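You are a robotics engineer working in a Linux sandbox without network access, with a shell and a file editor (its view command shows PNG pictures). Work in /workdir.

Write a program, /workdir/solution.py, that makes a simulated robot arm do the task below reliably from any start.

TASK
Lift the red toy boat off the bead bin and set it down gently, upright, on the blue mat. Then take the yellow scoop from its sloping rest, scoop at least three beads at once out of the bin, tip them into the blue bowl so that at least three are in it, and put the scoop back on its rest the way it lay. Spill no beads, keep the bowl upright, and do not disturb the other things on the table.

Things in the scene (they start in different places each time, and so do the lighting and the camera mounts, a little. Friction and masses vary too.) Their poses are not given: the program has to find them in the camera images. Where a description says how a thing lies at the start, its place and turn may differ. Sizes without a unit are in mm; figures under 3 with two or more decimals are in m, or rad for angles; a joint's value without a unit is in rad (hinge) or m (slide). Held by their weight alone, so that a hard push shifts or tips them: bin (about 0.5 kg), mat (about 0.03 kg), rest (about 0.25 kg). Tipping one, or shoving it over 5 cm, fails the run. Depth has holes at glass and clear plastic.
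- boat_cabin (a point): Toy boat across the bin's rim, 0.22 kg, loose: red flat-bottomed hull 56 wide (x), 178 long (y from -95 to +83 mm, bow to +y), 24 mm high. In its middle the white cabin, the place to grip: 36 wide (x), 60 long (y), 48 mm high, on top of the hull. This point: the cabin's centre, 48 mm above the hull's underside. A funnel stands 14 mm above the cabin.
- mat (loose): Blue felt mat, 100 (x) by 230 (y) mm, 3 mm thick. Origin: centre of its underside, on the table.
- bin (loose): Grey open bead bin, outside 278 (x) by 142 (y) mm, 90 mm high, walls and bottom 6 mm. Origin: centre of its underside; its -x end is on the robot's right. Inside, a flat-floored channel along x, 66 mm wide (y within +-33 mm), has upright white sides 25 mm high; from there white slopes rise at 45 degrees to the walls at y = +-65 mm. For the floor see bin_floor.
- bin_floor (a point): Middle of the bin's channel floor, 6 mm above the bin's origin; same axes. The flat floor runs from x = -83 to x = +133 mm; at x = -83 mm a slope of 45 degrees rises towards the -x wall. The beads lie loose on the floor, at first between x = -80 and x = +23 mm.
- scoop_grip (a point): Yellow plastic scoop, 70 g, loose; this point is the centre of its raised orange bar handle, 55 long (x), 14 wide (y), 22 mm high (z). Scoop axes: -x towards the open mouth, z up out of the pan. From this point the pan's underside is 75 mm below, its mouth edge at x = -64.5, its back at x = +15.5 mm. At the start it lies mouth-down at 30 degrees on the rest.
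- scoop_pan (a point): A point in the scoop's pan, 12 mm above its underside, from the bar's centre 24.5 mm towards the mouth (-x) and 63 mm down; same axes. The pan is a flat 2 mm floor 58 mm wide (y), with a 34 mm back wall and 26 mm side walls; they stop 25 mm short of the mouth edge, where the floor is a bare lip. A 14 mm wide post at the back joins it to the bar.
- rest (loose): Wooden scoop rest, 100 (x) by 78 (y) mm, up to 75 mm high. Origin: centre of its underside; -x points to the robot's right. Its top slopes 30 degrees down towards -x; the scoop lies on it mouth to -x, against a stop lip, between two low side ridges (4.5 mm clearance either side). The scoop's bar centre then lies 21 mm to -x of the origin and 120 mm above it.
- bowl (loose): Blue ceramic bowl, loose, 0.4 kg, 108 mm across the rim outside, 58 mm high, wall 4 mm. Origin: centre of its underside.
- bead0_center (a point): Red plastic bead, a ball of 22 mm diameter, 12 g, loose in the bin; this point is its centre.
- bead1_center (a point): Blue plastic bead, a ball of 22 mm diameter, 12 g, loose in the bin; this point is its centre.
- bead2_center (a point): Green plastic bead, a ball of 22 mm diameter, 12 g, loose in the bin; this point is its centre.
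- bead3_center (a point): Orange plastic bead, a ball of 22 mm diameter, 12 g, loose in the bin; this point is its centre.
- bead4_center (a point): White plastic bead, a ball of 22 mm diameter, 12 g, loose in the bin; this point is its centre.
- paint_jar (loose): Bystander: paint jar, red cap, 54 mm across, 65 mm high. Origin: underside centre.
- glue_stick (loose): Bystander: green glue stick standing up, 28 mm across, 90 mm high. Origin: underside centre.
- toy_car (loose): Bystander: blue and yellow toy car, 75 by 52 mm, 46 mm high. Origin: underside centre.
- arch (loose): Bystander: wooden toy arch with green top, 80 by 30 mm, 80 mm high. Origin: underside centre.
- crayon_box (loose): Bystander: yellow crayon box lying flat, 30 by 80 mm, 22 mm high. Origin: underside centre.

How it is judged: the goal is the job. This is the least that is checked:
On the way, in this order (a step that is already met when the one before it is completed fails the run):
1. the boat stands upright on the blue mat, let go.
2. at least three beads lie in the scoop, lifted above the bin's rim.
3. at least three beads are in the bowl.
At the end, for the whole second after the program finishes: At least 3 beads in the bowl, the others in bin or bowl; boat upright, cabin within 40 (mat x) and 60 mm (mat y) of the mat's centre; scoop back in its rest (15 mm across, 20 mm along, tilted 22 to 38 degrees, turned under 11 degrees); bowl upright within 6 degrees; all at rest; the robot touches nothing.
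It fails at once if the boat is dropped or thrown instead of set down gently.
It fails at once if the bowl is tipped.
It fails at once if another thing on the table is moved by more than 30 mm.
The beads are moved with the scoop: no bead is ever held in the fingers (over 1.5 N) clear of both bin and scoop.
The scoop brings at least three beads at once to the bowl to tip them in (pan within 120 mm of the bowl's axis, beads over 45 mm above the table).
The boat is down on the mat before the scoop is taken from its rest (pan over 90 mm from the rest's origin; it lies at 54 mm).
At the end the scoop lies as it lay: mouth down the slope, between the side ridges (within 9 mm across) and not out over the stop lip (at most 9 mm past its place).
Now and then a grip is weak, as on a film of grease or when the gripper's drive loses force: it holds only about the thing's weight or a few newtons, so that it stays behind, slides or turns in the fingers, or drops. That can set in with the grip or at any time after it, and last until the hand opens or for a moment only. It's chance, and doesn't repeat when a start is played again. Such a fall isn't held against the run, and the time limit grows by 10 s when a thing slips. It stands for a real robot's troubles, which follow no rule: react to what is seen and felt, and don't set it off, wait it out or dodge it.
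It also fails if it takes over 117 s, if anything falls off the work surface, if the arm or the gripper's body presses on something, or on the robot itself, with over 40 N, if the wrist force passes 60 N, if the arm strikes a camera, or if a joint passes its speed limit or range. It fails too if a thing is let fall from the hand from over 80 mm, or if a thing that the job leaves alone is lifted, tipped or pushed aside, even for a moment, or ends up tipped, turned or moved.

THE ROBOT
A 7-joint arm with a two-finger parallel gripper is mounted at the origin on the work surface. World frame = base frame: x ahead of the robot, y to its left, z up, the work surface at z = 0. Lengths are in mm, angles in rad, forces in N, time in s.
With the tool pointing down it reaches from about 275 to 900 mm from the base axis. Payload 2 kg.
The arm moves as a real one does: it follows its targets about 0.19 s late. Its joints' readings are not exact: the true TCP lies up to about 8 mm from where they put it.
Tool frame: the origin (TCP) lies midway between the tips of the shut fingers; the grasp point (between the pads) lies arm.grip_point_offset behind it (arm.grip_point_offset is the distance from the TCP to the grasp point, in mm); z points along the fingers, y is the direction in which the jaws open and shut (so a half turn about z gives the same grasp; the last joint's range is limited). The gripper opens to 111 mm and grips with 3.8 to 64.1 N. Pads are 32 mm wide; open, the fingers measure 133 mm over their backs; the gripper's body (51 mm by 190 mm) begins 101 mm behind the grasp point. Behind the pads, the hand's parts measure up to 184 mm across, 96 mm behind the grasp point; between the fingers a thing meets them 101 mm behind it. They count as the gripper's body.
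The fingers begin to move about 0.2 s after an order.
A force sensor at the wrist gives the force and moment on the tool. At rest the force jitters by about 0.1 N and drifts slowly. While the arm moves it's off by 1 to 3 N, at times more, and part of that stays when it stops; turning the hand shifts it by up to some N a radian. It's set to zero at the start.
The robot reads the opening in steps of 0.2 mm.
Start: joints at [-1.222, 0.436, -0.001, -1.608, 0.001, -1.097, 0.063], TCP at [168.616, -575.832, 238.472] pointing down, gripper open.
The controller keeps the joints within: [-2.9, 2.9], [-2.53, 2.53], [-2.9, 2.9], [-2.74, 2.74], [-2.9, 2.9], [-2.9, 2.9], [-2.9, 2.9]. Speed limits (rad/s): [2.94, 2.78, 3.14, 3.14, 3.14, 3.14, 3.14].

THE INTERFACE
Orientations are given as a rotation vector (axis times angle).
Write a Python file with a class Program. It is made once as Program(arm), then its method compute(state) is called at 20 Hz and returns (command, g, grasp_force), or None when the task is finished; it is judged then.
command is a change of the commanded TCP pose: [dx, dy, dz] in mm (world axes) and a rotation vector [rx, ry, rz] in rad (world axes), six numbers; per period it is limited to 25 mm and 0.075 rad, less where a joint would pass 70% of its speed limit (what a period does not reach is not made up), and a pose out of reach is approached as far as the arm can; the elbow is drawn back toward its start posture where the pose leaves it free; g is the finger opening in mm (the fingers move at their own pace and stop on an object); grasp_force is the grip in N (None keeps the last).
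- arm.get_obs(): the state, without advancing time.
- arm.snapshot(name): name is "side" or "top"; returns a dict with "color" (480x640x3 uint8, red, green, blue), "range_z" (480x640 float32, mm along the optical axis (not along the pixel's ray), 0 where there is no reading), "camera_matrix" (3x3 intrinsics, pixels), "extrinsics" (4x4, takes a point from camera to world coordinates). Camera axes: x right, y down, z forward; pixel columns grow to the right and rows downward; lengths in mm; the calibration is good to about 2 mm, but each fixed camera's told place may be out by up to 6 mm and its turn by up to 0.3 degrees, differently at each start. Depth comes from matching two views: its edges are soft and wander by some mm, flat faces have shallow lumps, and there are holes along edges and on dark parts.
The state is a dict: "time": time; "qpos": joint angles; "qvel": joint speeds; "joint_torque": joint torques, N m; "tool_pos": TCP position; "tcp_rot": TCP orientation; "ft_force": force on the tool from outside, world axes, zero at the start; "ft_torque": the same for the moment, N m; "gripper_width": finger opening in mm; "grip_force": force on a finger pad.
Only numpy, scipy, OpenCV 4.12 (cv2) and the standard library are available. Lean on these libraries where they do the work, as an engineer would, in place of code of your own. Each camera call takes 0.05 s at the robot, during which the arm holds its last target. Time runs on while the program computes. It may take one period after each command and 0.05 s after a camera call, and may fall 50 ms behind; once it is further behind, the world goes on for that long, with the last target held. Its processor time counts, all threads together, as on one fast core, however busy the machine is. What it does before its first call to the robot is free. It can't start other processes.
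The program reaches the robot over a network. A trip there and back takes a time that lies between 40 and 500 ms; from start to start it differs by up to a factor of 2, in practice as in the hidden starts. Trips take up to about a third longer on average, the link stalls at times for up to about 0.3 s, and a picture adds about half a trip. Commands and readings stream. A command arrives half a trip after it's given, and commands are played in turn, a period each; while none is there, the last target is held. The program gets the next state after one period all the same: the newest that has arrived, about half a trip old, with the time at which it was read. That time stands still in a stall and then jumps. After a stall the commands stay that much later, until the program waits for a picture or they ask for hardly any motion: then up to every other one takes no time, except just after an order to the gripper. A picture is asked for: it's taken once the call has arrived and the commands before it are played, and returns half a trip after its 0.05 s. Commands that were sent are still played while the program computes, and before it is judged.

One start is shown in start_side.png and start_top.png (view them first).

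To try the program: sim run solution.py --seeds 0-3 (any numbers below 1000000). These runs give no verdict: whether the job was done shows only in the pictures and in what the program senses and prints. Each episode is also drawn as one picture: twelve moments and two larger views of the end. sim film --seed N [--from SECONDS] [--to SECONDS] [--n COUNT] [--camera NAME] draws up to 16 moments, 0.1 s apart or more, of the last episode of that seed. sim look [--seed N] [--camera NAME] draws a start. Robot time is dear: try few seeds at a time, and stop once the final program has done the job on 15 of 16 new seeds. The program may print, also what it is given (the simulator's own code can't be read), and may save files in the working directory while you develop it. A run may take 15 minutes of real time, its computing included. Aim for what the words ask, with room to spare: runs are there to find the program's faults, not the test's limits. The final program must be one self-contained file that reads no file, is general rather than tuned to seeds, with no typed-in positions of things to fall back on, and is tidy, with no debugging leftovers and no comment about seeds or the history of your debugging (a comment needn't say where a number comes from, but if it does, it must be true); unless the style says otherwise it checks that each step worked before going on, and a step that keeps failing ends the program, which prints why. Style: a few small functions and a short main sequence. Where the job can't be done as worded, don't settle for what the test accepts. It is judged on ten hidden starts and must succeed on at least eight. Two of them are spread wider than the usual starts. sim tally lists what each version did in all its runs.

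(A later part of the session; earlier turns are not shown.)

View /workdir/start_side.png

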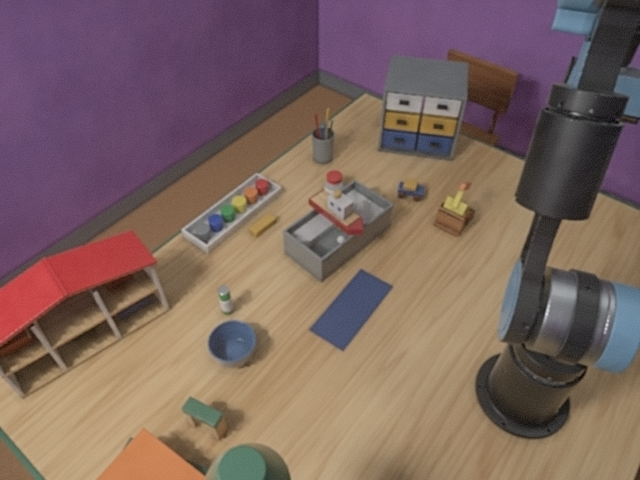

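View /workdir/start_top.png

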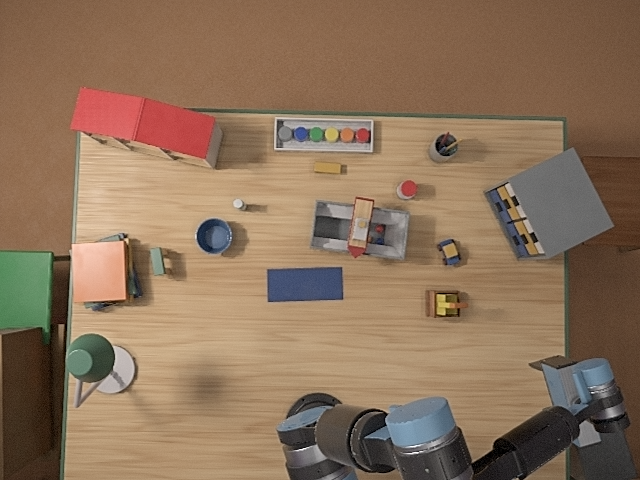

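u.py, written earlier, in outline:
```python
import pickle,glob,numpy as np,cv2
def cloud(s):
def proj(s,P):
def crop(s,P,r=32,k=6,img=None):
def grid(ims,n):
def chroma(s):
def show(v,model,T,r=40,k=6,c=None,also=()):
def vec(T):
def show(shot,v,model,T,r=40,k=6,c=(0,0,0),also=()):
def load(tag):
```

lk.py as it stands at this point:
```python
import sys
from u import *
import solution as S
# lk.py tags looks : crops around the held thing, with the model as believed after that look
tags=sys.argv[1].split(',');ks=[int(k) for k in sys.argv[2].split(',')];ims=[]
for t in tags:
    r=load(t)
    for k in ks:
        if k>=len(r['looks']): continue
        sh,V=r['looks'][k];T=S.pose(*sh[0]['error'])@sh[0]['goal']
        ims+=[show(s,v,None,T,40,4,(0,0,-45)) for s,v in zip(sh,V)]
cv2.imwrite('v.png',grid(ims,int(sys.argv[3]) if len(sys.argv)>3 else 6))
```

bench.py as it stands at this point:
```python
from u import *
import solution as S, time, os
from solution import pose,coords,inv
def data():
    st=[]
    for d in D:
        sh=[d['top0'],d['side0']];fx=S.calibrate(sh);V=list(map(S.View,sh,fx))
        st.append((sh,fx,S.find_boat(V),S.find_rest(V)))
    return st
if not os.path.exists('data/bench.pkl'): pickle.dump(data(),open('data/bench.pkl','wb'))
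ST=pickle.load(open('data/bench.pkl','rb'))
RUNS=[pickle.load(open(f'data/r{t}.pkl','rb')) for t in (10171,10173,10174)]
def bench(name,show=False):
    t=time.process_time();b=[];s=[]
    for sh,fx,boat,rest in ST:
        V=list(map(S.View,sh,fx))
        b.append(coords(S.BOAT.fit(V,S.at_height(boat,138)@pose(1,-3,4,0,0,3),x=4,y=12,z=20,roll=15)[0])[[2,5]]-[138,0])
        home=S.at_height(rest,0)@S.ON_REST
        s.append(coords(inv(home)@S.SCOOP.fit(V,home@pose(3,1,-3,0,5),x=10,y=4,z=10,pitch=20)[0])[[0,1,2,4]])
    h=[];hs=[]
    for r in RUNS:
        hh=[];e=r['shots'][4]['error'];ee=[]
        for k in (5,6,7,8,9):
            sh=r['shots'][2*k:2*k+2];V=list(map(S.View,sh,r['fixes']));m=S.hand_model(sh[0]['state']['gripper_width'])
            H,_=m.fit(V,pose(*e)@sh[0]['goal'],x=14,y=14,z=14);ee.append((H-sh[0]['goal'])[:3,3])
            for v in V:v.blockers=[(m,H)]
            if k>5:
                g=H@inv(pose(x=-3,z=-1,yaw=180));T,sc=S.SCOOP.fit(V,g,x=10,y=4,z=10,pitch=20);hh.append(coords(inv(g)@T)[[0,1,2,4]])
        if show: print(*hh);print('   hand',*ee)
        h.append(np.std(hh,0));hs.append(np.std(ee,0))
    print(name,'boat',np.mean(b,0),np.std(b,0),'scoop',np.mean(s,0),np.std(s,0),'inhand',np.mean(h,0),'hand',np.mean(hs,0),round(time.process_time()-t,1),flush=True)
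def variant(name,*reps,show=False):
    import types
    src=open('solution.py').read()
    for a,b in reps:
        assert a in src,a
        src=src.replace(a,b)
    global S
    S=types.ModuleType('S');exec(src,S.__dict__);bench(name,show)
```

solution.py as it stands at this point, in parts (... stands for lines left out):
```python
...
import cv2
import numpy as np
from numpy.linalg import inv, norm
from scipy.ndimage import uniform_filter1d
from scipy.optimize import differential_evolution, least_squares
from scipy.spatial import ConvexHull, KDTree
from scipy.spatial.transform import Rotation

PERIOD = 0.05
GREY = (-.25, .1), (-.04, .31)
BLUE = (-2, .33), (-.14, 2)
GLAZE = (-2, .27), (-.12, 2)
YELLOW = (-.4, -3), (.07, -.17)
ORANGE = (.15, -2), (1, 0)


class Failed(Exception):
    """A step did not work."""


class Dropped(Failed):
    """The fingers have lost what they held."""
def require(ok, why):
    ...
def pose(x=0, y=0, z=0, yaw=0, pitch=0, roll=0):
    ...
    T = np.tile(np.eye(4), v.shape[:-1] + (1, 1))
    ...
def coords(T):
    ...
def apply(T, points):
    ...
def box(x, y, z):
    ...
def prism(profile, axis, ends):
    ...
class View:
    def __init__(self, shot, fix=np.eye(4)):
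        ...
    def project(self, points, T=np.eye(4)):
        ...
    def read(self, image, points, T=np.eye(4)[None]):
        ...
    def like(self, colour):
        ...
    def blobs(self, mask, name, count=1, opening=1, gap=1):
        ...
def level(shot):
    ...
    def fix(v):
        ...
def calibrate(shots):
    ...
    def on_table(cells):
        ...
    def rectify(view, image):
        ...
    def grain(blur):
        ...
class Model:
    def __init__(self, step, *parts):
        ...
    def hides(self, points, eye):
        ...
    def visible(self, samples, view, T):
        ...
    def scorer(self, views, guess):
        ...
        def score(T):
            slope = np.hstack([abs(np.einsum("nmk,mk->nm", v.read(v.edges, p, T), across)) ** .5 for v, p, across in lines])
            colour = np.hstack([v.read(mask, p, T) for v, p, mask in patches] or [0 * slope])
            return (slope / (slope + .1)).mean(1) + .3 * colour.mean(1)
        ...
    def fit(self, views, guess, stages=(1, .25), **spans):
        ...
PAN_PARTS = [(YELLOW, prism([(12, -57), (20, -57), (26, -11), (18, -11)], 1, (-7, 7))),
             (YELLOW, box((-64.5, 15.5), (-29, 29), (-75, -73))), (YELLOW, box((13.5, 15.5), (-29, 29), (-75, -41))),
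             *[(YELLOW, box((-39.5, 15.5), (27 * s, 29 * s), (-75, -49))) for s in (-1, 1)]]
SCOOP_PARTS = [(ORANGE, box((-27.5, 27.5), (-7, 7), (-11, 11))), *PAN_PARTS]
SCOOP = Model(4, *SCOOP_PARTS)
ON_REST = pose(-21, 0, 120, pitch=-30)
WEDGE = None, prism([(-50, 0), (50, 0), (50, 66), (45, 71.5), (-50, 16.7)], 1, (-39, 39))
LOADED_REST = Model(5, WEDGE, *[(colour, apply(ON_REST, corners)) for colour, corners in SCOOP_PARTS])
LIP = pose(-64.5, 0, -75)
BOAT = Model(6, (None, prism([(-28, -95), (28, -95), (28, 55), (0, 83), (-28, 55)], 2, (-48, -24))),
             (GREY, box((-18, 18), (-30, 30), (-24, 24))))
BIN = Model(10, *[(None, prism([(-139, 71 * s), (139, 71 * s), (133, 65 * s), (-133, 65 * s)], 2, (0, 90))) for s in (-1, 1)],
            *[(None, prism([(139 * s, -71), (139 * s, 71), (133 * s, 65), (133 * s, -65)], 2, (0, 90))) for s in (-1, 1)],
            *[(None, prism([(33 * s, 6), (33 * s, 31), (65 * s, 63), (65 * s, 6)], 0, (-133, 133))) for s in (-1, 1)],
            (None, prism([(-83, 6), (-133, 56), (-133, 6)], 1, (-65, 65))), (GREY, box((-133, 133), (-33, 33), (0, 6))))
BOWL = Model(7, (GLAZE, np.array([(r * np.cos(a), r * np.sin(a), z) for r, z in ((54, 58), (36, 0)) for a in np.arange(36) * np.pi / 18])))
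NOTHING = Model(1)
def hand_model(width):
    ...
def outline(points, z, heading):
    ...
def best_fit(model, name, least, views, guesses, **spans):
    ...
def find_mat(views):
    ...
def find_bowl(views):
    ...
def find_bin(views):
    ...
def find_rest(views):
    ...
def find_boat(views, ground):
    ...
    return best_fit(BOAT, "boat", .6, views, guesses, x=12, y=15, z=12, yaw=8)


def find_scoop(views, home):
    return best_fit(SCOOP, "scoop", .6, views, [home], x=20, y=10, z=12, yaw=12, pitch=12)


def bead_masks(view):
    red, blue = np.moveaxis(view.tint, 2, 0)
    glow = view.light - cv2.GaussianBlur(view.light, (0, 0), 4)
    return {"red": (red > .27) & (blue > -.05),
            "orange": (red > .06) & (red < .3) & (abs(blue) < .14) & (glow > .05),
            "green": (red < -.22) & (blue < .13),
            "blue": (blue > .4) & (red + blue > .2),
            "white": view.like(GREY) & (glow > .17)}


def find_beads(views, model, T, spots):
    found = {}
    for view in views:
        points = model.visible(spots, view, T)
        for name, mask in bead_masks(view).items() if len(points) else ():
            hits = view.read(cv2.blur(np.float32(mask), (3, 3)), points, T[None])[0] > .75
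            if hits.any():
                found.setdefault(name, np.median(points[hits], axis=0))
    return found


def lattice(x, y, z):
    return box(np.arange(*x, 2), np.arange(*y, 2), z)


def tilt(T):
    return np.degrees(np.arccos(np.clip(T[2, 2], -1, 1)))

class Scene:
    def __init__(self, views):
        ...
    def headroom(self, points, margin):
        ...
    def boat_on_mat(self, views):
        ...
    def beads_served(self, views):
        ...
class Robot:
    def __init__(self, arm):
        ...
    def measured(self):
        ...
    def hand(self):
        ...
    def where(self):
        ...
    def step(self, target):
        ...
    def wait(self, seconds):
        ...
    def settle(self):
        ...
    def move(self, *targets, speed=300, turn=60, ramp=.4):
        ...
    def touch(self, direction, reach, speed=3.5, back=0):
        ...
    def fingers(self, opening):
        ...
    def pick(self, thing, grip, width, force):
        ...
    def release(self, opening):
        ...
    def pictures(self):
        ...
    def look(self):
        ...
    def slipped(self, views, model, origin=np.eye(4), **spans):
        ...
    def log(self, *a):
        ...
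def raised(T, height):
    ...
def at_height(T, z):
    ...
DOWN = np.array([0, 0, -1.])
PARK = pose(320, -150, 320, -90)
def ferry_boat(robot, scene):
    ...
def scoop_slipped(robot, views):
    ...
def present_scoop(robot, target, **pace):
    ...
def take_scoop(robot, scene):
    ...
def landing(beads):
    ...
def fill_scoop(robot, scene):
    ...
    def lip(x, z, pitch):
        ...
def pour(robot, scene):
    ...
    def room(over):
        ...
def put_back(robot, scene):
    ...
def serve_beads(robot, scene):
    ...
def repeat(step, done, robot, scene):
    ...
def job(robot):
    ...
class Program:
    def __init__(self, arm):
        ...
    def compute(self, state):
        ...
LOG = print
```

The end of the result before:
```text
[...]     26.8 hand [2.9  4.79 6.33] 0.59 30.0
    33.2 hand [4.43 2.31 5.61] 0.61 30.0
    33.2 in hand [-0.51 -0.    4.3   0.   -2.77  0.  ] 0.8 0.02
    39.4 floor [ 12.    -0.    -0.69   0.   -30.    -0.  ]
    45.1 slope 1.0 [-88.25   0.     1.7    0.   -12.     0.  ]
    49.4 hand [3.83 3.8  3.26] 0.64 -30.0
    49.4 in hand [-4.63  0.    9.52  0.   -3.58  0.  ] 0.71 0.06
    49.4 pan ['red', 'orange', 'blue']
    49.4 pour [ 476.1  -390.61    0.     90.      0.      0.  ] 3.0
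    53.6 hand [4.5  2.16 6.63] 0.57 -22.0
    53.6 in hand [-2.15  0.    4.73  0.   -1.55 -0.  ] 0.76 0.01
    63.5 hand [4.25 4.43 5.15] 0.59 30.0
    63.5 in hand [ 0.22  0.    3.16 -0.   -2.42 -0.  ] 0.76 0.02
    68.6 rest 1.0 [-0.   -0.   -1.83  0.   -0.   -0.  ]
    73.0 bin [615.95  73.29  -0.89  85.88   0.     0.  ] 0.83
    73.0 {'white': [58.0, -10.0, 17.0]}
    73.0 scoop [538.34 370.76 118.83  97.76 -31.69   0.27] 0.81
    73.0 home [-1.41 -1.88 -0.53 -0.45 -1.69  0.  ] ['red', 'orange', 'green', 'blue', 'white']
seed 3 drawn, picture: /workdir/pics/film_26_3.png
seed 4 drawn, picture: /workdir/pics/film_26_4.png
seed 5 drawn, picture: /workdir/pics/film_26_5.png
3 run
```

```bash
cd /workdir; cat >> u.py <<'E'
def events(tag,thr=4):
    import solution as S
    L=pickle.load(open(f'/workdir/data/r{tag}.pkl','rb'))['log'];F=np.array([l['ft_force'] for l in L]);n=np.linalg.norm(F,axis=1);on=np.convolve(n>thr,np.ones(9),'same')>0
    from scipy.ndimage import label
    lab,k=label(on)
    for j in range(1,k+1):
        i=np.flatnonzero(lab==j);m=i[n[i].argmax()]
        print(f"  {tag} {L[i[0]]['time']:.1f}-{L[i[-1]]['time']:.1f}",F[m].round(1),S.coords(L[m]['where']).round(0))
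E
python3 - <<'E'
from u import *
for t in (15323,15324,15325): events(t)
r=pickle.load(open('data/r15325.pkl','rb'));trace(r,15.5,19.5,2);trace(r,64.5,70,2)
E
python3 lk.py 15323,15324,15325 7,8
```

View /workdir/v.png

```text
  15323 10.5-11.3 [-2.2 -0.4 -4.3] [553. -85. 159.  39.   0.   0.]
  15323 15.8-16.4 [-2.   3.4 17.1] [463. -23.  53. -89.   0.   0.]
  15323 27.9-28.4 [ 1.6 -0.8 -3.7] [ 581. -180.  113.   94.  -30.    0.]
  15323 35.6-36.5 [-0.8 -1.   8.9] [ 654. -107.    7.   92.  -30.    0.]
  15323 42.2-42.7 [0.3 6.2 8.1] [ 657. -225.   11.   92.   -3.    0.]
  15323 49.8-50.1 [ 0.6 -1.3 -3.9] [474. 345. 138. 109.  22.   0.]
  15323 57.5-58.2 [ 1.4 -3.  -3.8] [422. -80. 112. 104. -31.   0.]
  15323 64.7-65.6 [ 0.7 -3.8 11.6] [ 390. -346.  120.  -80.   30.   -0.]
  15323 68.0-68.4 [-2.5  3.7  1.2] [ 320. -150.  320.  -90.    0.    0.]
  15324 3.2-3.6 [ 3.9 -1.3 -1. ] [ 471. -275.  228.  -37.    0.    0.]
  15324 4.6-5.1 [2.4 2.1 2.9] [648. -99. 195. -15.   0.   0.]
  15324 12.9-13.3 [ 0.5 -0.3 -4.1] [472.  40. 156.   7.   0.   0.]
  15324 13.9-14.4 [ 1.7  3.  -3.1] [456.  52.  76.   0.   0.   0.]
  15324 30.2-30.6 [-0.1  3.  -3.5] [646. -60. 113.  83. -30.   0.]
  15324 37.3-38.4 [-2.  -1.2 14.7] [652. -53.  10.  83. -30.   0.]
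  15324 44.2-45.1 [0.9 5.4 3.5] [ 634. -198.   16.   83.    1.    0.]
  15324 59.5-59.8 [ 2.9  3.7 -0.6] [ 481. -192.  112.   91.  -31.    0.]
  15324 66.3-67.2 [-1.7 -3.4 14.9] [ 459. -262.  120.  -91.   30.   -0.]
  15324 69.0-69.4 [ 1.  -5.3 -0.1] [ 321. -151.  319.  -90.    0.    0.]
  15325 12.8-13.5 [-0.4  1.4 -5.9] [438. 156. 149.   0.   0.   0.]
  15325 16.6-19.2 [-8.4 -0.4 56.5] [430. 154.  43. -93.   4.   0.]
  15325 20.9-21.6 [ 2.7 -0.3  4.7] [ 331. -121.  311.  -90.    0.    0.]
  15325 39.2-40.3 [-2.4 -2.1 14.6] [617.  87.   8.  86. -30.  -0.]
  15325 51.2-51.6 [-0.5  2.  -3.8] [ 561. -150.  141.   88.   27.    0.]
  15325 68.4-69.2 [-3.6 -7.8 14. ] [536. 375. 119. -82.  30.   0.]
  15325 72.0-72.4 [0.3 1.5 4. ] [ 320. -150.  320.  -90.    0.    0.]
15.64 [431.43 170.28  84.86  -2.9    0.    -3.68] [ 0.05 -0.31 -2.19] [-0.01  0.   -0.01] 35.9 18.0
15.72 [431.4  169.72  83.08  -2.9    0.    -3.45] [-0.03 -0.15 -2.33] [-0.01  0.   -0.01] 35.9 18.0
15.83 [431.34 168.82  80.3   -2.9    0.    -3.09] [ 0.12 -0.18 -2.2 ] [-0.01  0.   -0.  ] 35.9 18.0
15.88 [431.26 167.61  76.5   -2.9    0.    -2.61] [ 0.08 -0.11 -2.32] [-0.01  0.   -0.  ] 35.9 18.0
16.02 [431.17 166.15  71.95  -2.9    0.    -2.03] [ 0.05 -0.37 -2.31] [-0.   -0.01 -0.01] 35.9 18.0
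16.14 [431.07 164.69  67.39  -2.9    0.    -1.45] [ 0.01 -0.05 -2.14] [-0.01  0.   -0.02] 35.9 18.0
16.23 [430.98 163.31  63.09  -2.9    0.    -0.9 ] [ 0.2   0.31 -2.82] [-0.03 -0.01 -0.01] 35.9 18.0
16.33 [430.92 162.25  59.8   -2.9    0.    -0.48] [ 0.08 -0.21 -1.98] [-0.04 -0.03 -0.03] 35.9 18.0
16.44 [430.87 161.52  57.52  -2.9    0.    -0.19] [ 0.61 -0.15 -2.54] [-0.04 -0.03 -0.01] 35.9 18.0
16.51 [430.84 161.12  56.25  -2.9    0.    -0.03] [ 0.54  0.22 -1.98] [-0.06 -0.02 -0.02] 35.9 18.0
16.64 [430.84 161.03  56.    -2.9    0.     0.  ] [-0.28  0.19 -1.58] [-0.06 -0.02 -0.01] 35.9 18.0
16.74 [430.84 161.03  56.    -2.9    0.     0.  ] [0.51 1.34 0.9 ] [ 0.04  0.03 -0.04] 35.9 18.0
16.84 [430.84 161.03  56.    -2.9    0.     0.  ] [-2.61  2.5  22.92] [0.82 0.68 0.01] 35.9 18.0
16.93 [430.84 161.03  56.    -2.9    0.     0.  ] [-3.26  1.57 23.42] [0.65 1.01 0.02] 35.9 18.0
17.02 [430.84 161.03  56.    -2.9    0.     0.  ] [-3.5   1.65 23.47] [ 0.62  0.98 -0.  ] 35.9 18.0
17.12 [430.84 161.03  56.    -2.9    0.     0.  ] [-3.22  1.07 22.63] [ 0.6   0.97 -0.  ] 35.9 18.0
17.18 [430.84 161.03  56.    -2.9    0.     0.  ] [-2.81  0.6  22.77] [0.46 0.92 0.01] 35.9 18.0
17.34 [430.84 161.03  56.    -2.9    0.     0.  ] [-2.61 -0.04 23.13] [0.27 0.83 0.02] 35.9 18.0
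17.43 [430.84 161.03  56.    -2.9    0.     0.  ] [-2.55 -0.3  22.88] [0.24 0.81 0.01] 35.9 18.0
17.52 [430.84 161.03  56.    -2.9    0.     0.  ] [-2.51 -0.41 22.96] [0.24 0.79 0.01] 35.9 18.0
17.63 [430.84 161.03  55.5   -2.9    0.     0.  ] [-2.51 -0.31 22.76] [0.25 0.76 0.  ] 35.9 18.0
17.73 [430.84 161.03  55.    -2.9    0.     0.  ] [-2.27 -0.33 22.79] [0.24 0.74 0.01] 35.9 18.0
17.83 [430.84 161.03  54.5   -2.9    0.     0.  ] [-2.15 -0.14 22.51] [ 0.25  0.73 -0.01] 35.9 18.0
17.94 [430.84 161.03  54.    -2.9    0.     0.  ] [-2.13 -0.31 22.5 ] [ 0.25  0.7  -0.  ] 35.9 18.0
18.02 [430.84 161.03  53.5   -2.9    0.     0.  ] [-1.9  -0.29 22.86] [ 0.23  0.71 -0.  ] 35.9 18.0
18.13 [430.84 161.03  53.    -2.9    0.     0.  ] [-2.25 -0.61 22.48] [ 0.17  0.75 -0.01] 35.9 18.0
18.24 [430.84 161.03  52.5   -2.9    0.     0.  ] [-2.75 -0.64 22.85] [ 0.13  0.81 -0.  ] 35.9 18.0
18.33 [430.84 161.03  54.97  -2.9    0.     0.  ] [-3.11 -0.75 25.24] [0.13 0.96 0.01] 35.9 19.3
18.44 [430.48 153.95  42.68 -92.9    3.77   0.  ] [-3.74 -0.82 32.22] [0.16 1.29 0.03] 35.9 22.7
18.54 [430.48 153.95  42.68 -92.9    3.77   0.  ] [-5.11 -0.95 40.8 ] [0.18 1.69 0.04] 35.9 27.2
18.61 [430.48 153.95  42.68 -92.9    3.77   0.  ] [-6.   -0.88 46.53] [0.22 1.9  0.06] 35.9 29.9
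18.74 [430.48 153.95  42.68 -92.9    3.77   0.  ] [-8.37 -0.4  56.49] [0.38 2.42 0.1 ] 35.9 33.7
18.79 [430.48 153.95  42.68 -92.9    3.77   0.  ] [-6.73  0.18 47.66] [0.4  2.15 0.11] 35.9 33.0
18.94 [430.48 153.95  42.68 -92.9    3.77   0.  ] [ 8.34 -3.2  21.35] [-0.89 -1.38  0.02] 42.1 11.0
19.03 [430.48 153.95  42.68 -92.9    3.77   0.  ] [1.96 0.41 2.48] [-0.07 -0.23 -0.02] 63.7 1.2
19.13 [430.48 153.95  42.68 -92.9    3.77   0.  ] [-0.12  0.06 -0.15] [-0.1   0.02 -0.01] 71.0 0.0
19.22 [430.48 153.95  42.68 -92.9    3.77   0.  ] [0.39 0.02 0.19] [-0.07  0.   -0.  ] 71.7 0.0
19.32 [430.47 153.73  46.01 -92.9    3.77  -0.  ] [0.34 0.12 0.1 ] [-0.08 -0.01 -0.01] 72.0 0.0
19.43 [430.44 153.22  53.77 -92.9    3.77  -0.  ] [ 0.26 -0.04  0.27] [-0.09 -0.02 -0.01] 72.0 0.0
64.77 [540.99 340.04  56.32  98.29 -30.     0.  ] [ 0.   -0.44 -0.52] [-0.66 -0.1  -0.02] 13.7 45.0
64.83 [540.79 341.33  53.84  98.29 -30.     0.  ] [-0.29 -0.71 -0.54] [-0.66 -0.1  -0.02] 13.7 45.0
64.96 [540.51 343.2   50.27  98.29 -30.     0.  ] [ 0.06 -0.32 -0.66] [-0.66 -0.1  -0.01] 13.9 15.0
65.06 [540.14 345.65  45.59  98.29 -30.    -0.  ] [-0.13 -0.62 -0.06] [-0.65 -0.1  -0.01] 13.9 15.0
65.16 [539.75 348.24  40.64  98.29 -30.    -0.  ] [ 0.15 -0.52 -0.37] [-0.65 -0.12 -0.04] 13.9 15.0
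65.22 [539.38 350.68  35.96  98.29 -30.    -0.  ] [ 0.02 -1.09 -0.31] [-0.66 -0.11 -0.03] 13.9 15.0
65.32 [539.1  352.55  32.39  98.29 -30.    -0.  ] [-0.14 -1.75 -0.93] [-0.67 -0.11 -0.03] 13.9 15.0
65.45 [538.91 353.85  29.91  98.29 -30.    -0.  ] [ 0.87 -1.35  0.56] [-0.68 -0.11 -0.04] 13.9 15.0
65.57 [538.8  354.57  28.54  98.29 -30.    -0.  ] [-0.13 -0.98  0.34] [-0.66 -0.11 -0.01] 13.9 15.0
65.66 [538.78 354.71  28.26  98.29 -30.    -0.  ] [-0.55 -1.6  -0.81] [-0.67 -0.1  -0.02] 13.9 15.0
65.76 [538.78 354.71  28.26  98.29 -30.    -0.  ] [ 0.17 -0.36 -0.7 ] [-0.66 -0.11 -0.03] 13.9 15.0
65.86 [538.78 354.71  28.26  98.29 -30.    -0.  ] [ 0.21 -0.76 -0.74] [-0.67 -0.1  -0.02] 13.9 15.0
65.91 [538.78 354.71  28.26  98.29 -30.    -0.  ] [ 0.62 -0.46 -0.47] [-0.65 -0.11 -0.02] 13.9 15.0
66.04 [538.78 354.71  28.26  98.29 -30.    -0.  ] [ 0.04 -0.2  -0.59] [-0.65 -0.12 -0.02] 13.9 15.0
66.15 [538.78 354.71  28.26  98.29 -30.    -0.  ] [ 0.02 -0.78 -0.22] [-0.66 -0.11 -0.02] 13.9 15.0
66.27 [538.78 354.71  28.26  98.29 -30.    -0.  ] [ 0.26 -0.67 -0.38] [-0.66 -0.1  -0.03] 13.9 15.0
66.37 [538.78 354.71  28.26  98.29 -30.    -0.  ] [ 0.39 -0.88 -0.57] [-0.67 -0.11 -0.03] 13.9 15.0
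66.45 [538.76 354.8   28.11  98.29 -30.    -0.  ] [-0.22 -0.49 -0.36] [-0.66 -0.1  -0.02] 13.9 15.0
66.56 [538.74 354.97  27.81  98.29 -30.    -0.  ] [-0.21 -1.   -0.12] [-0.66 -0.11 -0.02] 13.9 15.0
66.65 [538.71 355.15  27.5   98.29 -30.    -0.  ] [ 0.42 -0.64 -0.71] [-0.67 -0.12 -0.04] 13.9 15.0
66.72 [538.69 355.32  27.2   98.29 -30.    -0.  ] [ 0.41 -0.74 -0.11] [-0.68 -0.11 -0.03] 13.9 15.0
66.84 [538.66 355.49  26.9   98.29 -30.    -0.  ] [ 0.23 -0.61 -0.66] [-0.68 -0.1  -0.02] 13.9 15.0
66.93 [538.64 355.67  26.6   98.29 -30.    -0.  ] [ 0.02 -0.51 -0.5 ] [-0.68 -0.11 -0.02] 13.9 15.0
67.03 [538.61 355.84  26.29  98.29 -30.    -0.  ] [ 0.35 -0.8  -0.66] [-0.67 -0.1  -0.02] 13.9 15.0
67.13 [538.59 356.01  25.99  98.29 -30.    -0.  ] [-0.1  -0.75 -0.63] [-0.68 -0.11 -0.02] 13.9 15.0
67.27 [538.56 356.18  25.69  98.29 -30.    -0.  ] [-0.05 -0.94 -0.66] [-0.67 -0.1  -0.02] 13.9 15.0
67.36 [538.54 356.36  25.38  98.29 -30.    -0.  ] [ 0.22 -0.64 -0.53] [-0.68 -0.11 -0.02] 13.9 15.0
67.46 [538.51 356.53  25.08  98.29 -30.    -0.  ] [ 0.29 -0.79 -0.32] [-0.68 -0.11 -0.03] 13.9 15.0
67.56 [538.49 356.7   24.78  98.29 -30.    -0.  ] [ 0.39 -0.46 -0.25] [-0.66 -0.11 -0.02] 13.9 15.0
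67.66 [538.46 356.88  24.47  98.29 -30.    -0.  ] [ 0.52 -0.23 -0.05] [-0.66 -0.11 -0.02] 13.9 15.0
67.77 [538.43 357.05  24.17  98.29 -30.    -0.  ] [ 0.11 -0.6  -0.55] [-0.67 -0.1  -0.01] 13.9 15.0
67.86 [538.41 357.22  23.87  98.29 -30.    -0.  ] [ 0.28 -0.44 -0.3 ] [-0.66 -0.11 -0.03] 13.9 15.0
67.96 [538.38 357.4   23.56  98.29 -30.    -0.  ] [ 0.27 -0.78 -0.42] [-0.66 -0.11 -0.03] 13.9 15.0
68.05 [538.36 357.57  23.26  98.29 -30.    -0.  ] [-0.09 -1.03 -0.19] [-0.67 -0.11 -0.02] 13.9 15.0
68.14 [538.33 357.74  22.96  98.29 -30.    -0.  ] [ 0.32 -0.91 -0.58] [-0.67 -0.11 -0.04] 13.9 15.0
68.26 [538.31 357.92  22.65  98.29 -30.    -0.  ] [ 0.19 -0.88 -0.4 ] [-0.68 -0.11 -0.02] 13.9 15.0
68.36 [538.28 358.09  22.35  98.29 -30.    -0.  ] [ 0.15 -0.6  -0.36] [-0.67 -0.11 -0.02] 13.9 15.0
68.42 [538.26 358.26  22.05  98.29 -30.    -0.  ] [ 0.13 -0.53 -0.24] [-0.68 -0.1  -0.02] 13.9 15.0
68.57 [538.36 357.6   23.21  98.29 -30.    -0.  ] [-0.45 -1.56  1.21] [-0.7  -0.09  0.  ] 13.9 15.0
68.67 [535.89 374.54 118.55 -81.71  30.     0.  ] [-1.69 -3.91  5.75] [-0.51  0.32  0.23] 13.9 15.0
68.75 [535.89 374.54 118.55 -81.71  30.     0.  ] [-2.6  -5.88  9.11] [-0.46  0.54  0.35] 13.9 15.0
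68.87 [535.89 374.54 118.55 -81.71  30.     0.  ] [-3.23 -7.29 12.97] [-0.39  0.78  0.47] 13.9 15.0
68.91 [535.89 374.54 118.55 -81.71  30.     0.  ] [-3.59 -7.77 14.03] [-0.37  0.82  0.5 ] 13.9 15.0
69.06 [535.89 374.54 118.55 -81.71  30.     0.  ] [-2.43 -4.88  8.46] [-0.33  0.53  0.36] 13.9 15.0
69.15 [535.89 374.54 118.55 -81.71  30.     0.  ] [ 0.43 -0.68  0.4 ] [-0.54 -0.13 -0.05] 21.9 0.0
69.24 [535.89 374.54 118.55 -81.71  30.     0.  ] [-0.21 -0.93  0.11] [-0.59 -0.08 -0.02] 43.1 0.0
69.36 [535.89 374.54 118.55 -81.71  30.     0.  ] [ 0.17 -0.97  0.09] [-0.59 -0.09 -0.02] 49.3 0.0
69.46 [535.89 374.54 118.55 -81.71  30.     0.  ] [-0.08 -0.72  0.  ] [-0.6  -0.09 -0.03] 50.0 0.0
69.56 [536.09 373.17 120.96 -81.71  30.     0.  ] [ 0.11 -0.55 -0.15] [-0.6  -0.09 -0.03] 50.0 0.0
69.66 [536.55 369.96 126.57 -81.71  30.     0.  ] [ 0.16 -0.59  0.1 ] [-0.6  -0.08 -0.02] 50.0 0.0
69.75 [537.29 364.92 135.39 -81.71  30.     0.  ] [ 0.25 -0.73  0.21] [-0.6  -0.08 -0.03] 50.0 0.0
69.87 [538.09 359.43 145.01 -81.71  30.     0.  ] [ 0.32 -0.9  -0.04] [-0.59 -0.09 -0.03] 50.0 0.0
69.96 [538.82 354.39 153.83 -81.71  30.     0.  ] [ 0.5  -1.24 -0.1 ] [-0.59 -0.1  -0.04] 50.0 0.0
```

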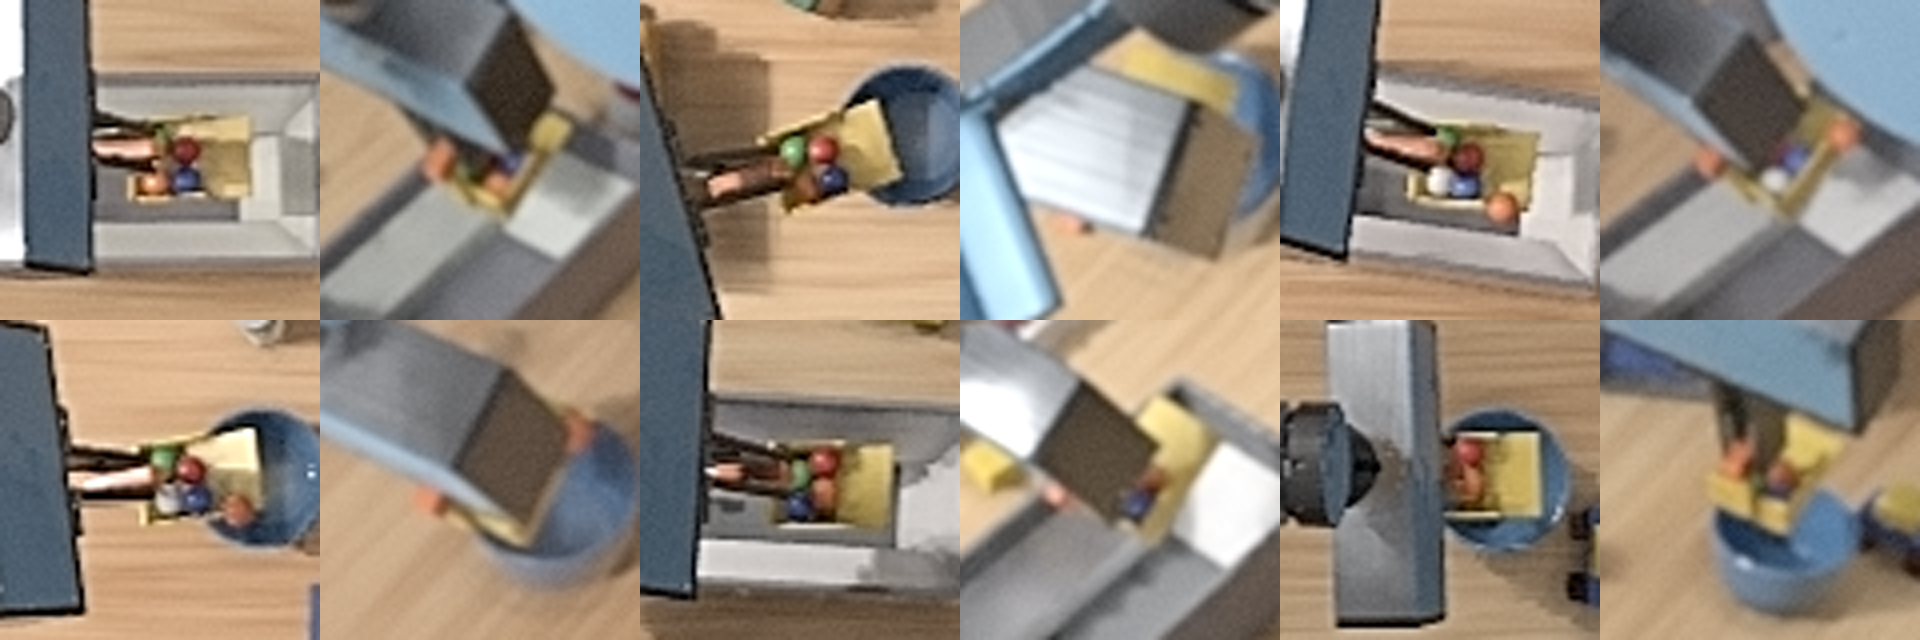

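```bash
cd /workdir; python3 - <<'E'
s=open('solution.py').read()
def rep(a,b):
    global s
    assert a in s,a
    s=s.replace(a,b)
rep("BOAT = Model(6, (None, prism([(-28, -95), (28, -95), (28, 55), (0, 83), (-28, 55)], 2, (-48, -24))),\n",
"BOAT = Model(5, (RED, prism([(-28, -95), (28, -95), (28, 55), (0, 83), (-28, 55)], 2, (-48, -24))),\n             (WOOD, box((-25, 25), (-92, 52), (-24, -23.5))),\n")
rep("ORANGE = (.15, -2), (1, 0)","ORANGE = (.15, -2), (1, 0)\nRED = (.22, -.1), (3, .6)\nWOOD = (-.08, -.12), (.15, .1)")
open('solution.py','w').write(s)
E
cat > b2.py <<'E'
from bench import *
import bench
from multiprocessing import Pool
cv2.setNumThreads(1)
RS=[pickle.load(open(f'data/r{t}.pkl','rb')) for t in (10171,10173,10174,15323,15324,15325,5965,5964)]
def f(v):
    import types
    src=open('solution.py').read()
    for a,b in v[1:]:
        assert a in src,a
        src=src.replace(a,b)
    S=types.ModuleType('S');exec(src,S.__dict__);out=v[0]
    b=[]
    for sh,fx,boat,rest in ST:
        V=list(map(S.View,sh,fx));b.append(coords(S.BOAT.fit(V,S.at_height(boat,138)@pose(1,-3,4,0,0,3),x=4,y=12,z=20,roll=15)[0])[[2,5]]-[138,0])
    out+=f' start {np.mean(b,0)} {np.std(b,0)}\n'
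    for n,r in enumerate(RS):
        for k in ((2,3) if n<6 else (2,)):
            sh=r['shots'][2*k:2*k+2];V=list(map(S.View,sh,r['fixes']));m=S.hand_model(36)
            H,_=m.fit(V,pose(*sh[0]['error'])@sh[0]['goal'],x=14,y=14,z=14)
            for v in V:v.blockers=[(m,H)]
            g=H@sh[0]['held'];T,sc=S.BOAT.fit(V,g,y=12,z=25,roll=20);out+=f"{coords(inv(g)@T)[[1,2,5]].round(1)} {sc:.2f} {sc-S.BOAT.scorer(V,g)(g[None])[0]:.2f} | "
        out+='\n'
    print(out)
with Pool(4) as p:p.map(f,[('base',),('col',('+ .3 * colour','+ .6 * colour')),('nodeck',('(WOOD, box((-25, 25), (-92, 52), (-24, -23.5)))','(None, box((-27.9, 27.9), (-94.9, 54.9), (-24, -23.5)))')),('deck',('(WOOD, box((-25, 25), (-92, 52), (-24, -23.5)))','(WOOD, box((-25, 25), (-92, 55), (-24, -22)))'))],1)
E
OMP_NUM_THREADS=1 OPENBLAS_NUM_THREADS=1 python3 b2.py; python3 - <<'E'
from u import *
import solution as S
ims=[]
for t in (15323,15324,15325):
    r=load(t)
    for k in (3,):
        sh,V=r['looks'][k];T=S.pose(*r['shots'][2*k+2]['error'])@sh[0]['goal']@sh[0]['held'];ims+=[show(s,v,S.BOAT,T,45,5,(0,0,-20)) for s,v in zip(sh,V)]
    sh,V=r['looks'][7];T=S.pose(*sh[0]['error'])@sh[0]['goal']
    for m in (V[0].tint[...,0],V[0].tint[...,1]): ims.append(crop(dict(sh[0],extrinsics=V[0].T),S.apply(T,(20,0,-60)),15,15,cv2.applyColorMap(np.uint8(np.clip(128+m*300,0,255)),cv2.COLORMAP_TURBO)))
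cv2.imwrite('v.png',grid(ims,4))
E
```

View /workdir/v.png

```text
nodeck start [1.4  0.04] [1.96 1.15]
[-2.6  3.1  1.6] 0.81 0.02 | [ 2.6  5.8 -4.4] 0.80 0.02 | 
[-3.5  1.  -1. ] 0.79 0.02 | [ 2.2  5.2 -3.4] 0.84 0.00 | 
[-1.2  7.4  0.3] 0.83 0.06 | [ 2.6 11.9 -2.7] 0.85 0.06 | 
[1.2 3.6 0.4] 0.83 0.02 | [ 1.7  3.3 -3.2] 0.82 0.01 | 
[-3.6  0.8 -2.3] 0.82 0.01 | [ 3.6  8.5 -4.8] 0.79 0.03 | 
[-2.8  2.9  3.7] 0.76 0.02 | [ 6.   8.7 -4.2] 0.81 0.05 | 
[-5.9 -9.4 -3.8] 0.81 0.05 | 
[ 3.7 -4.2 -3.1] 0.89 0.01 | 

deck start [-0.05  0.41] [1.29 1.2 ]
[-4.5  1.5  1.7] 0.80 0.02 | [ 1.4  3.  -2.2] 0.81 0.01 | 
[-3.7 -0.8 -0.1] 0.78 0.01 | [ 1.   3.1 -1.1] 0.86 0.01 | 
[-1.7  5.5  0.2] 0.83 0.04 | [ 2.  10.2 -1.1] 0.85 0.06 | 
[ 1.2  1.9 -0.4] 0.82 0.01 | [ 0.1 -0.3  0.8] 0.82 0.00 | 
[-3.4 -0.3  0. ] 0.81 0.01 | [ 2.2  4.9 -0.9] 0.79 0.02 | 
[-4.4  1.8  5.2] 0.78 0.03 | [ 5.4  6.1 -2.1] 0.82 0.03 | 
[ -7.1 -11.7  -1.1] 0.81 0.06 | 
[ 2.4 -7.2  1.6] 0.88 0.03 | 

base start [0.38 0.06] [1.11 0.79]
[-2.3  0.7 -0.8] 0.83 0.01 | [ 2.7  2.7 -2.1] 0.81 0.01 | 
[-1.4 -0.5  0.3] 0.80 0.01 | [ 2.3  3.1 -1.6] 0.87 0.01 | 
[-1.4  5.  -0.1] 0.83 0.03 | [ 2.4  8.5 -0.1] 0.85 0.05 | 
[ 1.9  2.3 -0.5] 0.83 0.01 | [ 1.5 -0.7 -0.3] 0.83 0.01 | 
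[-2.7 -1.1 -1.1] 0.81 0.01 | [ 2.7  3.6 -0.6] 0.79 0.01 | 
[-1.4  2.5  1.8] 0.79 0.02 | [ 5.8  5.2 -1.3] 0.83 0.04 | 
[ -5.8 -11.4  -0.9] 0.82 0.06 | 
[ 5.4 -6.5  1.3] 0.89 0.05 | 

col start [0.5  0.07] [1.55 0.74]
[-3.   1.5  0.3] 1.03 0.02 | [ 3.2  3.6 -0.2] 1.01 0.03 | 
[-1.9 -0.2  0.1] 0.99 0.01 | [ 2.8  3.9 -0.7] 1.05 0.02 | 
[-1.5  5.1 -0.5] 1.03 0.04 | [3.4 9.9 1. ] 1.06 0.07 | 
[ 1.3  2.  -0.4] 1.07 0.02 | [ 1.4 -0.5  0.2] 1.03 0.01 | 
[-2.7 -0.7 -1.1] 1.03 0.01 | [3.2 3.8 1.7] 1.00 0.03 | 
[-2.1  2.6  2. ] 0.97 0.03 | [ 6.5  6.4 -1.8] 1.03 0.08 | 
[  1.7  -4.8 -18.6] 0.99 0.06 | 
[ 5.5 -5.5  2. ] 1.07 0.06 |
```

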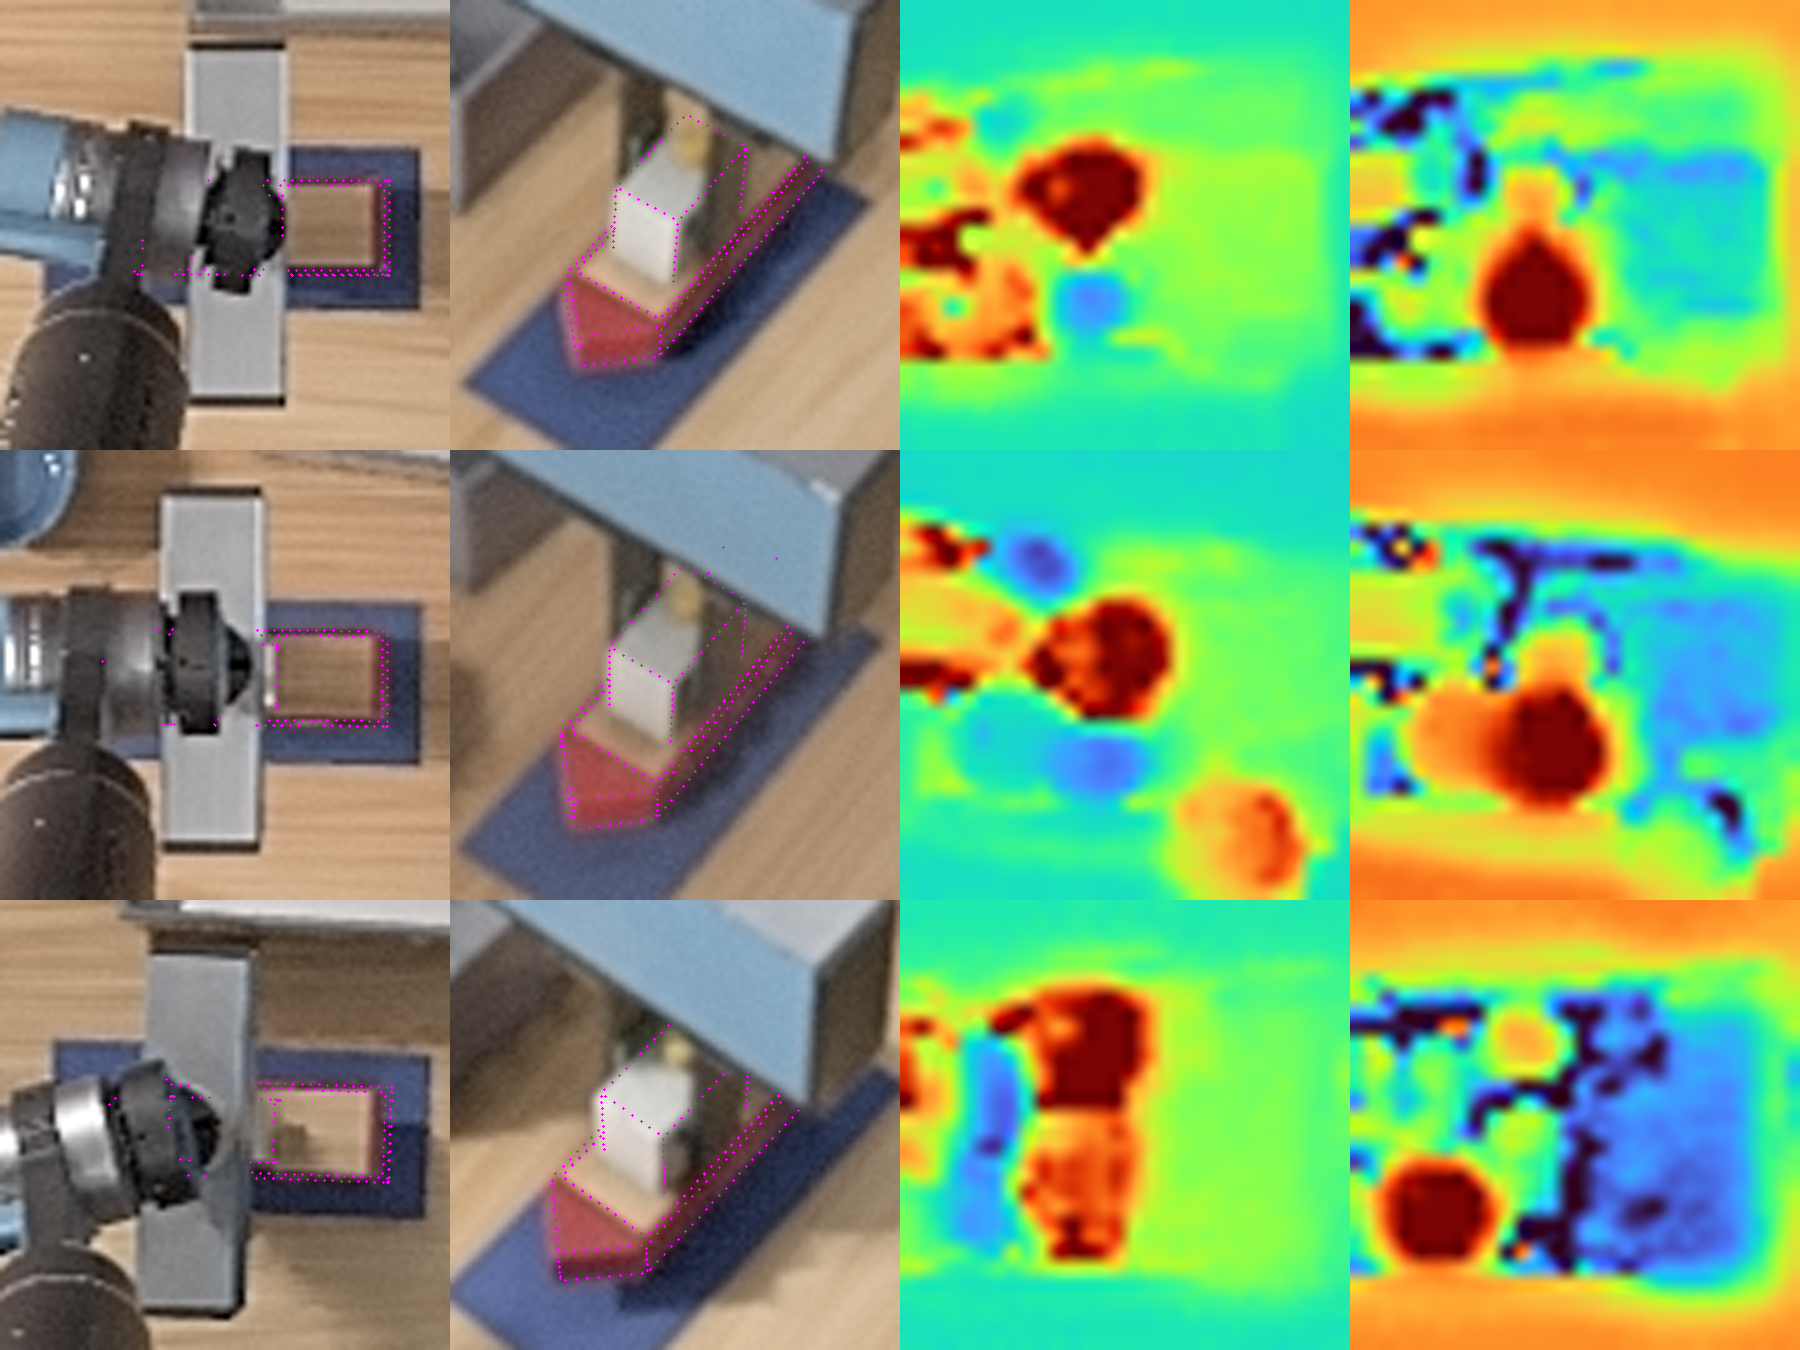

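```bash
cd /workdir; python3 - <<'E'
s=open('solution.py').read()
def rep(a,b):
    global s
    assert a in s,a
    s=s.replace(a,b)
a=s.index('def bead_masks');b=s.index('def lattice')
s=s[:a]+'''def bead_masks(view):
    red, blue = np.moveaxis(view.tint, 2, 0)
    glow = view.light - cv2.GaussianBlur(view.light, (0, 0), 4)
    return {"red": (red > .27) & (blue > -.05),
            "orange": (red > .06) & (red < .3) & (abs(blue) < .14) & (glow > .05),
            "green": (red < -.19) & (blue < .1),
            "blue": (blue > .4) & (red + blue > .2),
            "white": view.like(GREY) & (glow > .17)}


def find_beads(views, model, T, spots):
    found = {}
    for view in views:
        points = model.visible(spots, view, T)
        for name, mask in bead_masks(view).items() if len(points) else ():
            size, share = (4, .85) if name == "white" else (3, .7)
            hits = view.read(cv2.blur(np.float32(mask), (size, size)), points, T[None])[0] > share
            if hits.any():
                found.setdefault(name, np.median(points[hits], axis=0))
    return found


'''+s[b:]
open('solution.py','w').write(s)
E
cat > bd.py <<'E'
import sys
from u import *
import solution as S
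from solution import pose,inv
S.LOG=lambda *a:0
for t in sys.argv[1].split(','):
    r=load(t);print(t)
    def rep(name,V,model,T,spots):
        out=[]
        for v in V:
            p=model.visible(spots,v,T)
            out.append(' '.join(f"{n[0]}{v.read(cv2.blur(np.float32(m),(3,3)),p,T[None])[0].max():.1f}"+(f"/{v.read(cv2.blur(np.float32(m),(5,5)),p,T[None])[0].max():.1f}" if n=='white' else '') for n,m in S.bead_masks(v).items()) if len(p) else '-')
        print('  ',name,' || '.join(out),list(S.find_beads(V,model,T,spots)))
    bowl=S.find_bowl(r['looks'][0][1])
    for k,(sh,V) in enumerate(r['looks']):
        st=sh[0]
        if 12<st['state']['gripper_width']<16:
            m=S.hand_model(14);H,_=m.fit(V,pose(*st['error'])@st['goal'],x=14,y=14,z=14)
            for v in V:v.blockers=[(m,H)]
            T=H@inv(pose(x=-2,z=-1,yaw=180));rep(f'{k} pan pitch {S.coords(T)[4]:.0f}',V,S.SCOOP,T,S.lattice((-54,9),(-22,23),(-62,-54)))
        elif abs(st['goal'][2,3]-320)<15:
            rep(f'{k} bin',V[:1],S.BIN,S.find_bin(V),S.lattice((-80, 125), (-22, 23), 17));rep(f'{k} bowl',V[:1],S.NOTHING,bowl,S.lattice((-34,35),(-34,35),15))
E
python3 bd.py 10171,10173,10174,15323,15324,15325
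```

```text
10171
   6 pan pitch -28 r0.1 o0.3 g0.2 b0.0 w0.1/0.1 || r0.0 o0.0 g0.0 b0.0 w1.0/0.8 ['white']
   7 pan pitch 26 r0.9 o1.0 g0.0 b0.7 w1.0/0.6 || r0.0 o1.0 g1.0 b0.7 w0.7/0.3 ['red', 'orange', 'blue', 'green']
   8 pan pitch 23 r1.0 o1.0 g0.0 b0.9 w1.0/0.7 || r0.0 o0.6 g0.5 b0.5 w0.2/0.1 ['red', 'orange', 'blue', 'white']
   9 pan pitch -24 - || r0.0 o0.0 g0.0 b0.0 w0.0/0.0 []
10173
   6 pan pitch -28 r0.0 o0.4 g0.3 b0.0 w0.0/0.0 || r0.0 o0.0 g0.0 b0.0 w0.1/0.2 []
   7 pan pitch 27 r0.0 o0.8 g1.0 b0.0 w0.9/0.6 || r0.0 o0.0 g0.0 b0.0 w1.0/0.9 ['orange', 'green', 'white']
   8 pan pitch 26 r0.1 o0.9 g1.0 b0.0 w1.0/0.8 || r0.0 o1.0 g0.0 b0.0 w1.0/0.8 ['orange', 'green', 'white']
   9 pan pitch -34 r0.1 o0.3 g0.0 b0.0 w0.0/0.0 || r0.0 o0.0 g0.0 b0.0 w0.0/0.0 []
10174
   6 pan pitch -28 r0.2 o0.3 g0.0 b0.0 w0.0/0.1 || r0.0 o0.0 g0.0 b0.0 w1.0/0.9 ['white']
   7 pan pitch 25 r1.0 o0.6 g0.7 b1.0 w1.0/0.9 || r0.0 o1.0 g0.0 b1.0 w0.5/0.2 ['red', 'green', 'blue', 'white', 'orange']
   8 pan pitch 21 r0.9 o0.6 g0.0 b1.0 w1.0/0.7 || r0.0 o0.6 g0.0 b1.0 w0.7/0.3 ['red', 'blue', 'white']
   9 pan pitch -29 r0.0 o0.2 g0.0 b0.0 w0.4/0.3 || r0.0 o0.0 g0.0 b0.0 w0.0/0.0 []
15323
   4 bin r1.0 o1.0 g1.0 b1.0 w1.0/1.0 ['red', 'orange', 'green', 'blue', 'white']
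   4 bowl r0.0 o0.0 g0.0 b0.0 w0.2/0.2 []
   6 pan pitch -30 r0.2 o0.6 g0.0 b0.0 w0.0/0.0 || r0.0 o0.0 g0.0 b0.0 w0.7/0.5 []
   7 pan pitch 30 r1.0 o0.9 g0.0 b1.0 w0.6/0.4 || r0.4 o0.9 g0.0 b0.9 w0.6/0.5 ['red', 'orange', 'blue']
   8 pan pitch 22 r1.0 o0.9 g1.0 b1.0 w0.0/0.1 || r0.0 o0.0 g0.0 b0.0 w0.0/0.0 ['red', 'orange', 'green', 'blue']
   9 pan pitch -30 r0.0 o0.4 g0.0 b0.0 w0.0/0.0 || r0.0 o0.0 g0.0 b0.0 w0.0/0.0 []
   10 bin r0.0 o0.0 g0.0 b0.0 w1.0/1.0 ['white']
   10 bowl r1.0 o1.0 g1.0 b1.0 w0.7/0.4 ['red', 'orange', 'green', 'blue']
15324
   4 bin r1.0 o1.0 g1.0 b1.0 w1.0/1.0 ['red', 'orange', 'green', 'blue', 'white']
   4 bowl r0.0 o0.0 g0.0 b0.0 w0.2/0.2 []
   6 pan pitch -30 r0.0 o0.3 g0.0 b0.0 w0.1/0.2 || r0.0 o0.0 g0.0 b0.0 w1.0/0.8 ['white']
   7 pan pitch 30 r1.0 o0.7 g1.0 b1.0 w1.0/1.0 || r0.0 o0.8 g0.0 b1.0 w1.0/0.9 ['red', 'green', 'blue', 'white', 'orange']
   8 pan pitch 22 r1.0 o0.7 g1.0 b1.0 w1.0/0.9 || r0.0 o0.2 g0.0 b0.0 w0.0/0.0 ['red', 'orange', 'green', 'blue', 'white']
   9 pan pitch -30 r0.0 o0.4 g0.0 b0.0 w0.0/0.1 || r0.0 o0.0 g0.0 b0.0 w0.0/0.0 []
   10 bin r0.0 o0.0 g0.0 b0.0 w0.3/0.3 []
   10 bowl r1.0 o1.0 g1.0 b1.0 w1.0/1.0 ['red', 'orange', 'green', 'blue', 'white']
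15325
   4 bin r1.0 o1.0 g1.0 b1.0 w1.0/1.0 ['red', 'orange', 'green', 'blue', 'white']
   4 bowl r0.0 o0.0 g0.0 b0.0 w0.6/0.4 []
   6 pan pitch -30 r0.2 o0.6 g0.0 b0.0 w0.1/0.2 || r0.0 o0.0 g0.0 b0.0 w0.1/0.0 []
   7 pan pitch 30 r1.0 o1.0 g0.8 b1.0 w0.1/0.2 || r0.1 o0.7 g0.0 b1.0 w0.1/0.1 ['red', 'orange', 'green', 'blue']
   8 pan pitch 22 r1.0 o0.6 g0.0 b0.0 w0.4/0.2 || r0.3 o0.8 g0.0 b0.0 w0.0/0.0 ['red', 'orange']
   9 pan pitch -30 r0.0 o0.5 g0.0 b0.0 w0.0/0.1 || r0.0 o0.0 g0.0 b0.0 w0.0/0.0 []
   10 bin r0.0 o0.0 g0.0 b0.0 w1.0/1.0 ['white']
   10 bowl r1.0 o1.0 g1.0 b1.0 w0.8/0.5 ['red', 'orange', 'green', 'blue']
```

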